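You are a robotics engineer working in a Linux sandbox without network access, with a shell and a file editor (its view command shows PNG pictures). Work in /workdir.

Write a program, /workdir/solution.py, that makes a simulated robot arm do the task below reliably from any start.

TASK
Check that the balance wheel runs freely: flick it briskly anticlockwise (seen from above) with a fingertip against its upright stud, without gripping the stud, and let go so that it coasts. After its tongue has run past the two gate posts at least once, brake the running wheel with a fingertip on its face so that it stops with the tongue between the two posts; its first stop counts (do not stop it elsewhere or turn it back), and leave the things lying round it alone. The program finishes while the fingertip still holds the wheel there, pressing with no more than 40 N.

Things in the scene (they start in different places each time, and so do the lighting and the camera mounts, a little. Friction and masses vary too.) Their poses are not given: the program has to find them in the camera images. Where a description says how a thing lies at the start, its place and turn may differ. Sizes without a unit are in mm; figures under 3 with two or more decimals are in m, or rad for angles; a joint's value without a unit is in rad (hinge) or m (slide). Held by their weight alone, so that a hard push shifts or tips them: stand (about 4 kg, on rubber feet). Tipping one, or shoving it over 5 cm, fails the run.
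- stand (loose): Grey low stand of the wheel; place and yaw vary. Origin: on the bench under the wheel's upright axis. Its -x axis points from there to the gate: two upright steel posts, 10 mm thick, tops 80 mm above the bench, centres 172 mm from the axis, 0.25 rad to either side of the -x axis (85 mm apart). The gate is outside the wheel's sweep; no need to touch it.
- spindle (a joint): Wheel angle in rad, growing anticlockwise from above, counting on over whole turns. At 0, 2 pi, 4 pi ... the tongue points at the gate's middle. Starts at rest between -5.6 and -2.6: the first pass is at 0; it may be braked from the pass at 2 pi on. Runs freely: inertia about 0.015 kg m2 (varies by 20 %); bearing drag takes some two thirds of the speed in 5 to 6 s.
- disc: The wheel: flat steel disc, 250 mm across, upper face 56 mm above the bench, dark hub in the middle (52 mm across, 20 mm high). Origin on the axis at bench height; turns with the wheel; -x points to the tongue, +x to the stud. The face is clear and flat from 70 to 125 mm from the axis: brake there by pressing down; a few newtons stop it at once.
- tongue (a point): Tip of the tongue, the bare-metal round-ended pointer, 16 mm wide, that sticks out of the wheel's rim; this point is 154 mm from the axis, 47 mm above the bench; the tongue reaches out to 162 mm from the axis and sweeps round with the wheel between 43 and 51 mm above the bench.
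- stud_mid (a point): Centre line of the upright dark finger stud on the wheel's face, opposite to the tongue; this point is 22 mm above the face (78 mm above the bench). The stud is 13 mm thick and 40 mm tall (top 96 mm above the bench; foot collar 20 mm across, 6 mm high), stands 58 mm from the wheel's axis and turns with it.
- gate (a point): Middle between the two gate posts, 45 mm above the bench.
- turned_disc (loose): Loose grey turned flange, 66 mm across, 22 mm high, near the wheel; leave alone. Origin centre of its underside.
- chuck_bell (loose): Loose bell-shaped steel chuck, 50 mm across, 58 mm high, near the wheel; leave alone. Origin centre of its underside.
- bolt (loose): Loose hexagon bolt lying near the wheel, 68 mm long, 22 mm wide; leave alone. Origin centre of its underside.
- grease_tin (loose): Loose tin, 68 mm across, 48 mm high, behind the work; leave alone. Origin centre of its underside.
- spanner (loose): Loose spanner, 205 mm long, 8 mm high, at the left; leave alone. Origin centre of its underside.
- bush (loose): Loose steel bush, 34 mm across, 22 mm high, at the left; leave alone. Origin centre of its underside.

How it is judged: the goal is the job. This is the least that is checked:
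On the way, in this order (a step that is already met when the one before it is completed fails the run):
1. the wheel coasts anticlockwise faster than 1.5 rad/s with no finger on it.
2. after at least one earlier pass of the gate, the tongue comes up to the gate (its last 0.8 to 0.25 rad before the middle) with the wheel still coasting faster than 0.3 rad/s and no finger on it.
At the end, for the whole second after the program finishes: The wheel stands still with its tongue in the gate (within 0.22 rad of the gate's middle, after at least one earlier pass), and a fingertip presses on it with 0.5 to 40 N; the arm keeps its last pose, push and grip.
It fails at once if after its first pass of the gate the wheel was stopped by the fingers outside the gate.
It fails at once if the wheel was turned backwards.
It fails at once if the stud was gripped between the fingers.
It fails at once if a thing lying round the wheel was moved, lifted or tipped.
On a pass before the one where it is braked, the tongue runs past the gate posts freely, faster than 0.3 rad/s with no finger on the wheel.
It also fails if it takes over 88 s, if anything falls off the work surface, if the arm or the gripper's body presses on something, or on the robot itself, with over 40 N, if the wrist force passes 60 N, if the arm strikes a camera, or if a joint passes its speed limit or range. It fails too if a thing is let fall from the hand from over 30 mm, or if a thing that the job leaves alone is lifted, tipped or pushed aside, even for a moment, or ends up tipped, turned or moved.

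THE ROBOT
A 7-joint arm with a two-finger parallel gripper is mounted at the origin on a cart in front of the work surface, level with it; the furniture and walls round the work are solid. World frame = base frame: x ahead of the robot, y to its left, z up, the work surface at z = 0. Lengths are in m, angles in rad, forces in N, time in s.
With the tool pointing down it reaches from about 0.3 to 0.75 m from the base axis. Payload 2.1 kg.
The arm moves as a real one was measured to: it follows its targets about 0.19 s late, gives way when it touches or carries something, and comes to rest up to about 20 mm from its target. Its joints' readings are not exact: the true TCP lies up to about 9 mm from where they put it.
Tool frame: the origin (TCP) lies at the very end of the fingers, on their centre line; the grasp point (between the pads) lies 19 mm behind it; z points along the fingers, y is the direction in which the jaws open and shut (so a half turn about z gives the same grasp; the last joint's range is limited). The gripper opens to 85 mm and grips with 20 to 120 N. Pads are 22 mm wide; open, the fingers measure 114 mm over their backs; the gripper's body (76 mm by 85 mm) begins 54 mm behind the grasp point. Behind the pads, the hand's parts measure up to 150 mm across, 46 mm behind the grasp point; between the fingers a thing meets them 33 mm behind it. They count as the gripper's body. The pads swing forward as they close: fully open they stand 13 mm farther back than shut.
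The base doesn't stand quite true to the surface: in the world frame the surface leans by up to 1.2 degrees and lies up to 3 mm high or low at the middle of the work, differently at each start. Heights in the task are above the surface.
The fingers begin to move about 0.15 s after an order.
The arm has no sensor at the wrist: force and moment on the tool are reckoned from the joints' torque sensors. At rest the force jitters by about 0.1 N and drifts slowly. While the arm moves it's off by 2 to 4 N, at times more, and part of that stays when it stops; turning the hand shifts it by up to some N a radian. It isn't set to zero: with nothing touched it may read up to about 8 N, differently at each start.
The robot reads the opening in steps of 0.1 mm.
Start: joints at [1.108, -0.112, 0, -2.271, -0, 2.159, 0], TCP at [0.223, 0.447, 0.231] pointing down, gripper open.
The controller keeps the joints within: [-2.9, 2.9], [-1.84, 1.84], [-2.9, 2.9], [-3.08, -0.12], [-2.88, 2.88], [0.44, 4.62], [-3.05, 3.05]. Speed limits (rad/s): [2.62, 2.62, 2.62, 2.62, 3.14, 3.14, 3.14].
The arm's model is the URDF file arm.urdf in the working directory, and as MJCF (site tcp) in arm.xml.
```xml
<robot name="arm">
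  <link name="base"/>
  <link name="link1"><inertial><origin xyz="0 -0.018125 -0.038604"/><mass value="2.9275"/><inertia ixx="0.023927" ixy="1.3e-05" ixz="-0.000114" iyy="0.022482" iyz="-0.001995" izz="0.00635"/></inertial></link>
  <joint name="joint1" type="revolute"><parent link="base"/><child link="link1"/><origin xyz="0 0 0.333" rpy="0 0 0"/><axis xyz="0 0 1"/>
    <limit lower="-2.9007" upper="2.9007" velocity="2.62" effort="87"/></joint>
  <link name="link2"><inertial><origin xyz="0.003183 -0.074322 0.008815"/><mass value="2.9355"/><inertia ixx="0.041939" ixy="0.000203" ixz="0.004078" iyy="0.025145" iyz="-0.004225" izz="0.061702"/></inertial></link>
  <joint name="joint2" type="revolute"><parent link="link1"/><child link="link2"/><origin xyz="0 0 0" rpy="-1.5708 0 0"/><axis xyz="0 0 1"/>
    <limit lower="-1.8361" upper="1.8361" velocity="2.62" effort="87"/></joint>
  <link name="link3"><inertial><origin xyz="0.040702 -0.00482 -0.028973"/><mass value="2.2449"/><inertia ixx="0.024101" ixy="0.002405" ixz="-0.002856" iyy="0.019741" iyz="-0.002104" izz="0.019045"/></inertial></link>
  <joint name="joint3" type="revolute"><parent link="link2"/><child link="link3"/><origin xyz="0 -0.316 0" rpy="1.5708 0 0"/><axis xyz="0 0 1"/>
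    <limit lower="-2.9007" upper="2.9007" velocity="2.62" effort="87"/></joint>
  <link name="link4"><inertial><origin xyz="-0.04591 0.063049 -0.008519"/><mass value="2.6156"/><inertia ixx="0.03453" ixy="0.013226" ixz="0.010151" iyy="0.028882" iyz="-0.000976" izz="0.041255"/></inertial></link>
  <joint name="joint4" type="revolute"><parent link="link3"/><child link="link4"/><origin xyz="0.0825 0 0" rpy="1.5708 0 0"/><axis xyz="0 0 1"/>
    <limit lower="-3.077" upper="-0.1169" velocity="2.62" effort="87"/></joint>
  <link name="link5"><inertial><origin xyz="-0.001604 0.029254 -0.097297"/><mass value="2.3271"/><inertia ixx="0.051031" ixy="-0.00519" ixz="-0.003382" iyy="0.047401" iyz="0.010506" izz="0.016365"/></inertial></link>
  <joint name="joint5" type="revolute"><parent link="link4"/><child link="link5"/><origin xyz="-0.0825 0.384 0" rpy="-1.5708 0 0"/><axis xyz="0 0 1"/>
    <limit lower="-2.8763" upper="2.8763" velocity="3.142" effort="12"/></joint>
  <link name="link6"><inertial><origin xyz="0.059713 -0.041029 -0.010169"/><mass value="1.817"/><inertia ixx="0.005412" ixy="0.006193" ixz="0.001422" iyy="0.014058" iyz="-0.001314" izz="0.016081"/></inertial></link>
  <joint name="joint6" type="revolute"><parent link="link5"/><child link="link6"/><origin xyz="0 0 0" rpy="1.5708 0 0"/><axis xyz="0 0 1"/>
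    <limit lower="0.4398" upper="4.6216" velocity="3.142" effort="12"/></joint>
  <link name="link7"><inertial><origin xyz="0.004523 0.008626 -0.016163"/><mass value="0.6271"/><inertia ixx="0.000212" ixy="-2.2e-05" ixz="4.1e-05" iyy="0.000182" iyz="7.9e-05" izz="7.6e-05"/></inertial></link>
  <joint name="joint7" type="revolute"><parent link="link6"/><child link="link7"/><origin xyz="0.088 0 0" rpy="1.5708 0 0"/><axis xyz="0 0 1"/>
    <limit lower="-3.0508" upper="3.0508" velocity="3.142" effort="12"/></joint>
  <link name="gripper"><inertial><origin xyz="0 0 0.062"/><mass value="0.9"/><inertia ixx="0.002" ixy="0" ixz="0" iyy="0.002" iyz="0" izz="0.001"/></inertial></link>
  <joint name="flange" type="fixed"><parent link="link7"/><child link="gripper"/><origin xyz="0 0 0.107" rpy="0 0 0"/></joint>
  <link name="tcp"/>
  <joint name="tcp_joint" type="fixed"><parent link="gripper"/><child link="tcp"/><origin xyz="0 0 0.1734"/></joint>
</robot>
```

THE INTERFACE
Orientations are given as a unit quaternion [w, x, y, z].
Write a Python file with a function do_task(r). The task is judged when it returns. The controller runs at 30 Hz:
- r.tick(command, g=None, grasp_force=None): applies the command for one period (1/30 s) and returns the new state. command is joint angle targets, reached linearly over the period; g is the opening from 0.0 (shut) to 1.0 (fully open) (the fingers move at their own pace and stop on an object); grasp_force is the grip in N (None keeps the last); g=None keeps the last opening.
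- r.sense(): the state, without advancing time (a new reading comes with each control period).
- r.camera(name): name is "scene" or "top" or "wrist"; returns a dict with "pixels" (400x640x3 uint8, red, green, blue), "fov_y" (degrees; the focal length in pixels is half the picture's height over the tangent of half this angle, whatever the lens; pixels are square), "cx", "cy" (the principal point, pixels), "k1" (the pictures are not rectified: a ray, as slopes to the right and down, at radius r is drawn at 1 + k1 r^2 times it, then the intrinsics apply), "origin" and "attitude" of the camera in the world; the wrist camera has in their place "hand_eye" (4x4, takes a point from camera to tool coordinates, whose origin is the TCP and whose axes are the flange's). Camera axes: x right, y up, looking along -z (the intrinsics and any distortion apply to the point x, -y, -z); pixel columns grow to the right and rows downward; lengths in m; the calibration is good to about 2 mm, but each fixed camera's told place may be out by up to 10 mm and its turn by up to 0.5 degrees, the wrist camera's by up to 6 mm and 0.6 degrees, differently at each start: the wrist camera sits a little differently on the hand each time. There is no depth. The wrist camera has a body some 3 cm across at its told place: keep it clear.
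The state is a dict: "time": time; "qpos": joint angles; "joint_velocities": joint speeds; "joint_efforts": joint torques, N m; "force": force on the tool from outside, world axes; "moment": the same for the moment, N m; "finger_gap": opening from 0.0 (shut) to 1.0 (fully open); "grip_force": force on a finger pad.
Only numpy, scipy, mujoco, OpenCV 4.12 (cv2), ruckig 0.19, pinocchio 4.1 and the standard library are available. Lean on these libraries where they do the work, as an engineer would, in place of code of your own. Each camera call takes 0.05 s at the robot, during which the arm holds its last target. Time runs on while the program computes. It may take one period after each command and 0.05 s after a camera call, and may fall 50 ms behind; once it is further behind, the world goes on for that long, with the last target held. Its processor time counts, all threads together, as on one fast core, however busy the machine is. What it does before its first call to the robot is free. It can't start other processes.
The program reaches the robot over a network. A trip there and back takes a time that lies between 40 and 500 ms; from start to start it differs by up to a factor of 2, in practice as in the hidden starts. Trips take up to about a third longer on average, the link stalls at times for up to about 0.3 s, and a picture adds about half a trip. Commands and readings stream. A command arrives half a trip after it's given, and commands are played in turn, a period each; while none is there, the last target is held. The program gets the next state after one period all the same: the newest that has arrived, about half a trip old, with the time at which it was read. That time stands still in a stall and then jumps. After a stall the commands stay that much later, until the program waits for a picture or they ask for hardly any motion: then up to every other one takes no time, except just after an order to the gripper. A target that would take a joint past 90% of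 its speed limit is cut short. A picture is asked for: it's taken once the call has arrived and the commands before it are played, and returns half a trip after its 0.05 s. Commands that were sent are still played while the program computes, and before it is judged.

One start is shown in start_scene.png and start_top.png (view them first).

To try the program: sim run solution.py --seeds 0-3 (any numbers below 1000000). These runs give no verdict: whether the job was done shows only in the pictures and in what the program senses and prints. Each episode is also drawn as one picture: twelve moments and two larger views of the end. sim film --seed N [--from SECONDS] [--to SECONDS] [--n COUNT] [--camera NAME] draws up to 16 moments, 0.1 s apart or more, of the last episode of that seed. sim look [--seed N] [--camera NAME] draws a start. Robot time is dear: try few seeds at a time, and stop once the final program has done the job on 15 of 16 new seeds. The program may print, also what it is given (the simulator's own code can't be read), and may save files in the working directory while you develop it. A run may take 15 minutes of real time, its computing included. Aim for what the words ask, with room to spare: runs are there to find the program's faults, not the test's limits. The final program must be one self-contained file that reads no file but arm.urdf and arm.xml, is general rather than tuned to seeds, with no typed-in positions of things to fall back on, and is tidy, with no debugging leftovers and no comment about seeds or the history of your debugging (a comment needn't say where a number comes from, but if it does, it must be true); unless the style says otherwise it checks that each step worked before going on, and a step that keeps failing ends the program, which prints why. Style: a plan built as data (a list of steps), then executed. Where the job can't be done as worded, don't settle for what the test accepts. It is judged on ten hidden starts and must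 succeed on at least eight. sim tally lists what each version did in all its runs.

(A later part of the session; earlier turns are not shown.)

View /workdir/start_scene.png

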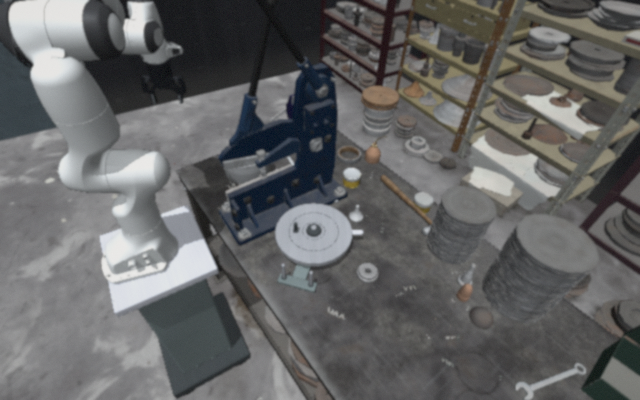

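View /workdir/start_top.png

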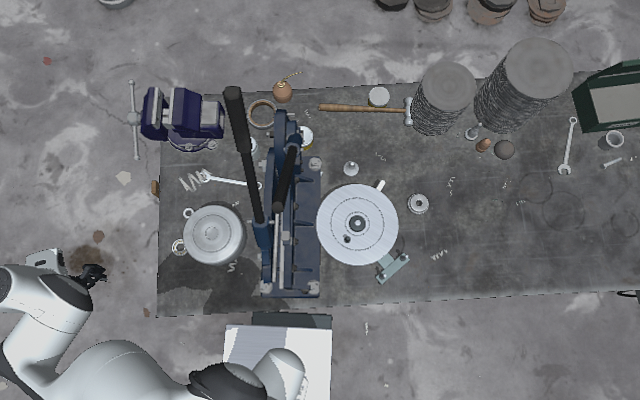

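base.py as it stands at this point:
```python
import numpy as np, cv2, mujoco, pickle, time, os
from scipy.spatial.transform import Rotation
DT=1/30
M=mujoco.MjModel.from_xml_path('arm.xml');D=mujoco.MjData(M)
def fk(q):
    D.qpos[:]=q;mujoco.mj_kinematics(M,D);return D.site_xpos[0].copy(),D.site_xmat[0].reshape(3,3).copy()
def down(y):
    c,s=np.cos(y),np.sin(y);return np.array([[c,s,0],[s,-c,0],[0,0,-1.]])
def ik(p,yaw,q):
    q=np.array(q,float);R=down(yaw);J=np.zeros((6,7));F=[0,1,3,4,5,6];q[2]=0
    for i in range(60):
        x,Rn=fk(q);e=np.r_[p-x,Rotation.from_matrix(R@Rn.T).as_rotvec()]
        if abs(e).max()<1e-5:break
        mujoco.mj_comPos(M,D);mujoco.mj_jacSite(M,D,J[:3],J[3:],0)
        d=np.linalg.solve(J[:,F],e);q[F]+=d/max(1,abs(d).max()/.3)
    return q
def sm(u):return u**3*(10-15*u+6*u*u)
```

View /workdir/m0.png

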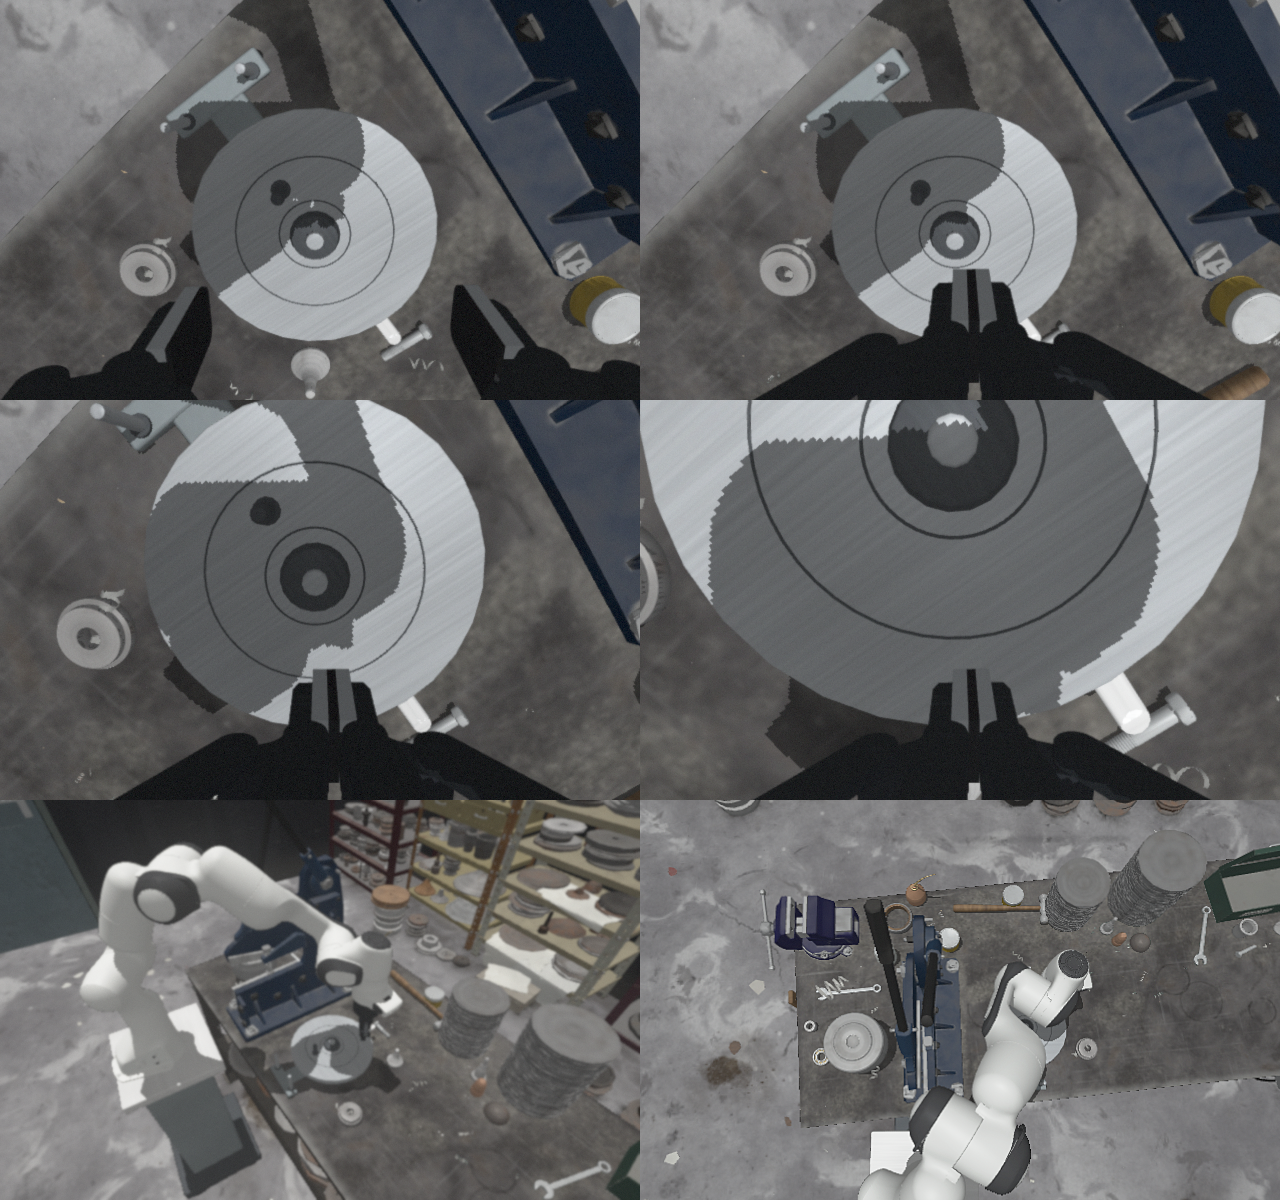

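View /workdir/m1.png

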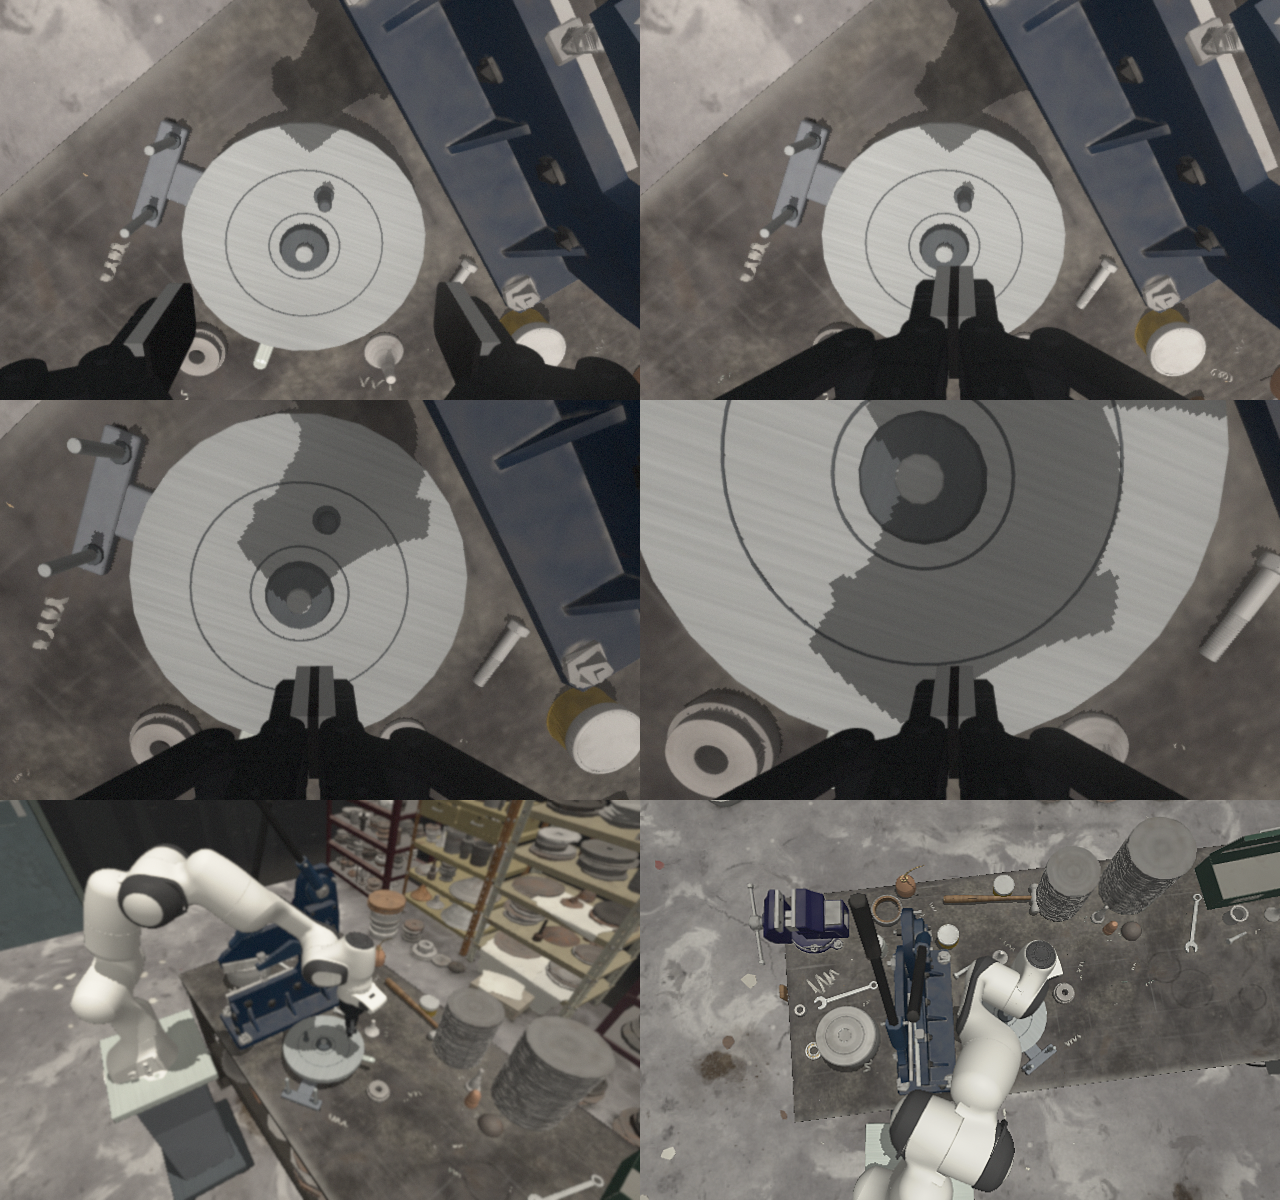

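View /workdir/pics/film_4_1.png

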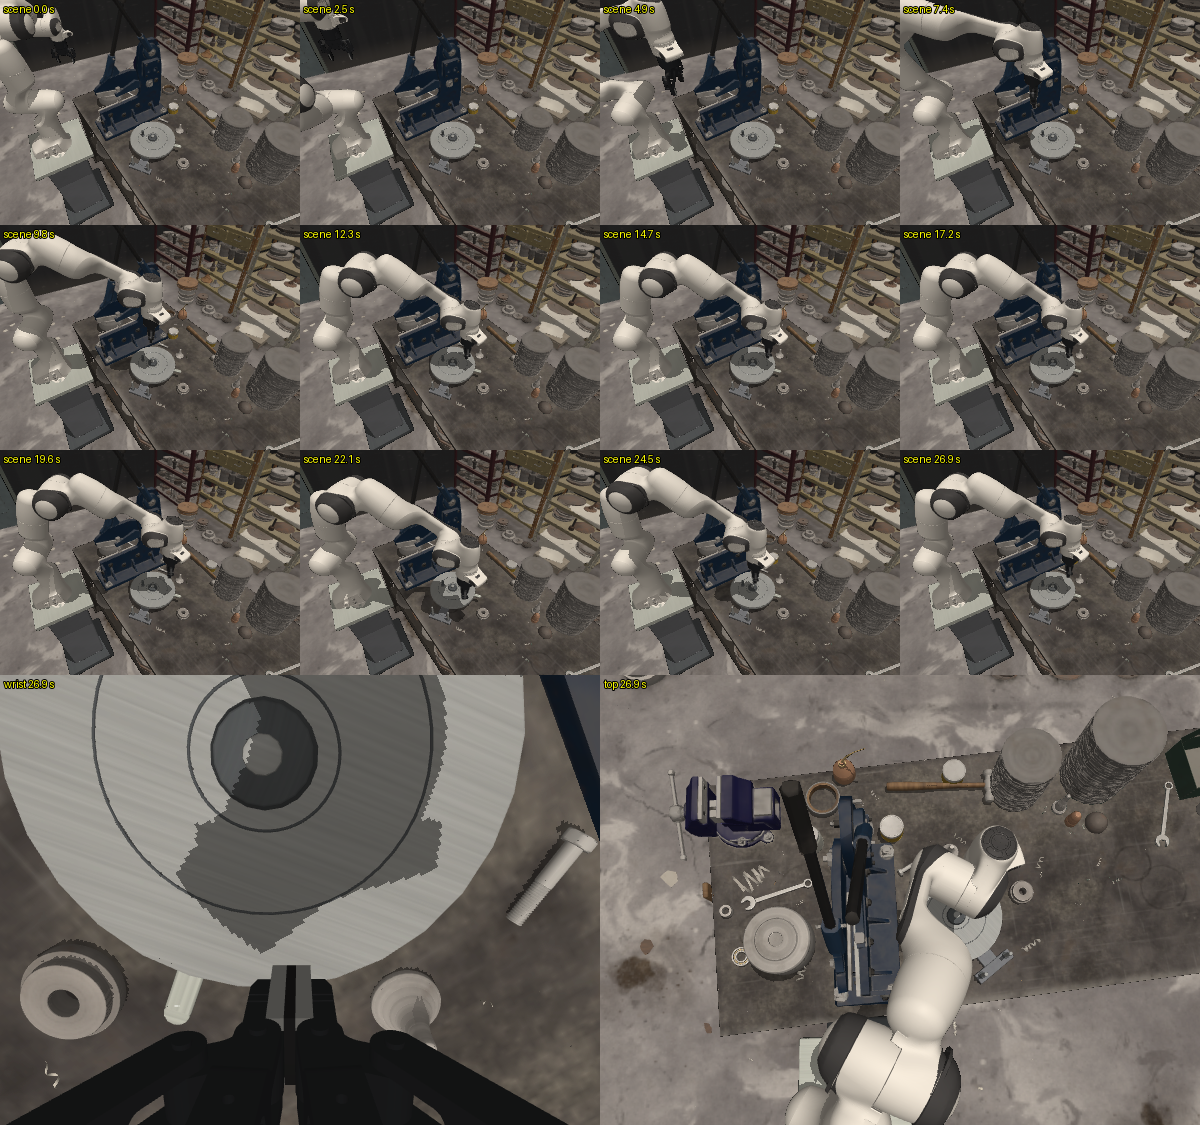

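```bash
cd /workdir; cat > an.py <<'E'
from base import *
import glob
from scipy.optimize import least_squares
from scipy.ndimage import map_coordinates
class V:
    def __init__(s,c,st):
        s.c=c;s.f=200/np.tan(np.radians(c['fov_y'])/2);s.L=np.log(c['pixels'].mean(2)+5)
        if 'hand_eye' in c:
            p,R=fk(st['qpos']);H=c['hand_eye'];s.R=R@H[:3,:3];s.o=p+R@H[:3,3]
        else:
            q=c['attitude'];s.R=Rotation.from_quat([*q[1:],q[0]]).as_matrix();s.o=c['origin']
    def pr(s,P):
        L=(P-s.o)@s.R;x,y=L[...,0]/-L[...,2],L[...,1]/L[...,2];k=1+s.c['k1']*(x*x+y*y)
        return s.c['cx']+s.f*k*x,s.c['cy']+s.f*k*y
    def at(s,P):
        u,v=s.pr(P);return map_coordinates(s.L,[v,u],order=1,cval=np.nan)
ims=[]
for f,w in zip(sorted(glob.glob('d/p2*')),([.456,-.3,.056],[.46,-.252,.056])):
    log,pics=pickle.load(open(f,'rb'))
    t=np.array([s['time'] for q,s in log]);d=np.diff(t);print('gaps',[(i,round(x,3)) for i,x in enumerate(d) if abs(x-1/30)>.002])
    for k in (2,4):
        v=V(*pics[k][1:]);c=np.array(w)
        a=np.linspace(0,2*np.pi,120,endpoint=False);U=np.c_[np.cos(a),np.sin(a),0*a]
        def ring(c,R,W,kind):
            r=R+np.arange(-W,W,.0002);I=v.at(c+U[:,None]*r[:,None])
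            n=10;S=(np.minimum(I[:,:-2*n],I[:,2*n:])-I[:,n:-n]) if kind else I[:,n-4:-n-4]-I[:,n+4:-n+4]
            S=np.nan_to_num(S);ok=S.max(1)>.12;return (c+U*r[n:-n][S.argmax(1)][:,None])[ok]
        def on(P,z):return v.o+(P-v.o)*((z-v.o[2])/(P[:,2]-v.o[2]))[:,None]
        R=.08
        for W in (.018,.012,.005):
            P=ring(c,R,W,1);x=least_squares(lambda x:np.linalg.norm(P[:,:2]-x[:2],axis=1)-x[2],[*c[:2],R],loss='cauchy',f_scale=.0005).x;c[:2]=x[:2];R=x[2]
        for i in range(2):
            P=[ring(c,R*125/80,.007,0),ring(c,R,.005,1),ring(c,R*37/80,.006,1)]
            x=least_squares(lambda x:np.concatenate([np.linalg.norm(on(p,x[2])[:,:2]-x[:2],axis=1)-r for p,r in zip(P,(.125,x[3],x[4]))]),[*c,.08,.037],loss='cauchy',f_scale=.0005);c=x.x[:3];R=x.x[3]
        print(x.x.round(4),np.median(abs(x.fun)),v.o.round(3))
        X,Y=np.meshgrid(np.arange(.05,-.22,-.0004),np.arange(.1,-.22,-.0004),indexing='ij')
        pickle.dump(c,open(f'd/c_{w[1]}_{k}','wb'))
        u_,v_=v.pr(c+np.dstack([X,Y,0*X-.046]));ims.append(cv2.remap(v.c['pixels'][...,::-1].copy(),u_.astype('f4'),v_.astype('f4'),cv2.INTER_CUBIC))
cv2.imwrite('m.png',np.vstack([np.hstack(ims[:2]),np.hstack(ims[2:])]))
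E
python3 an.py
```

View /workdir/m.png

```text
gaps [(34, np.float64(0.025)), (35, np.float64(0.042)), (59, np.float64(0.025)), (60, np.float64(0.042)), (69, np.float64(0.025)), (70, np.float64(0.042)), (73, np.float64(0.025)), (74, np.float64(0.042)), (88, np.float64(0.025)), (89, np.float64(0.042)), (112, np.float64(0.025)), (113, np.float64(0.042)), (115, np.float64(0.025)), (116, np.float64(0.042)), (125, np.float64(0.025)), (126, np.float64(0.042)), (137, np.float64(0.025)), (138, np.float64(0.042)), (139, np.float64(0.025)), (140, np.float64(0.042)), (159, np.float64(0.025)), (160, np.float64(0.042)), (176, np.float64(0.025)), (177, np.float64(0.042)), (178, np.float64(0.025)), (179, np.float64(0.042)), (208, np.float64(0.025)), (209, np.float64(0.233)), (214, np.float64(0.025)), (215, np.float64(0.042)), (216, np.float64(0.025)), (217, np.float64(0.042)), (239, np.float64(0.233)), (283, np.float64(0.025)), (285, np.float64(0.042)), (299, np.float64(0.225)), (321, np.float64(0.025)), (323, np.float64(0.042)), (331, np.float64(0.025)), (332, np.float64(0.042)), (335, np.float64(0.025)), (336, np.float64(0.042)), (340, np.float64(0.025)), (341, np.float64(0.042)), (358, np.float64(0.025)), (359, np.float64(0.042)), (374, np.float64(0.6)), (400, np.float64(0.025)), (401, np.float64(0.042)), (420, np.float64(0.025)), (421, np.float64(0.042)), (451, np.float64(0.025)), (452, np.float64(0.042)), (454, np.float64(0.025)), (455, np.float64(0.042)), (493, np.float64(0.025)), (494, np.float64(0.042)), (509, np.float64(0.025)), (510, np.float64(0.042)), (532, np.float64(0.025)), (533, np.float64(0.042)), (543, np.float64(0.025)), (544, np.float64(0.042)), (548, np.float64(0.025)), (549, np.float64(0.042)), (576, np.float64(0.025)), (578, np.float64(0.042)), (582, np.float64(0.025)), (583, np.float64(0.042)), (584, np.float64(0.025)), (585, np.float64(0.042)), (595, np.float64(0.025)), (597, np.float64(0.042)), (609, np.float64(0.025)), (610, np.float64(0.042)), (627, np.float64(0.025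)), (628, np.float64(0.042)), (632, np.float64(0.025)), (633, np.float64(0.042)), (636, np.float64(0.025)), (637, np.float64(0.042)), (644, np.float64(0.025)), (645, np.float64(0.042)), (715, np.float64(0.025)), (716, np.float64(0.042))]
[ 0.4583 -0.3151  0.0616  0.0803  0.0361] 0.00019846434525989248 [ 0.34  -0.227  0.455]
[ 0.4586 -0.3131  0.0599  0.0806  0.0363] 0.00019732504140472507 [ 0.407 -0.271  0.355]
gaps [(209, np.float64(0.183)), (239, np.float64(0.183)), (299, np.float64(0.175)), (374, np.float64(0.475))]
[ 0.4715 -0.257   0.0179  0.0778  0.033 ] 0.0012479518832287373 [ 0.338 -0.189  0.455]
[ 0.4742 -0.2641 -0.0185  0.0781  0.0375] 0.001411003147624601 [ 0.409 -0.227  0.355]
```

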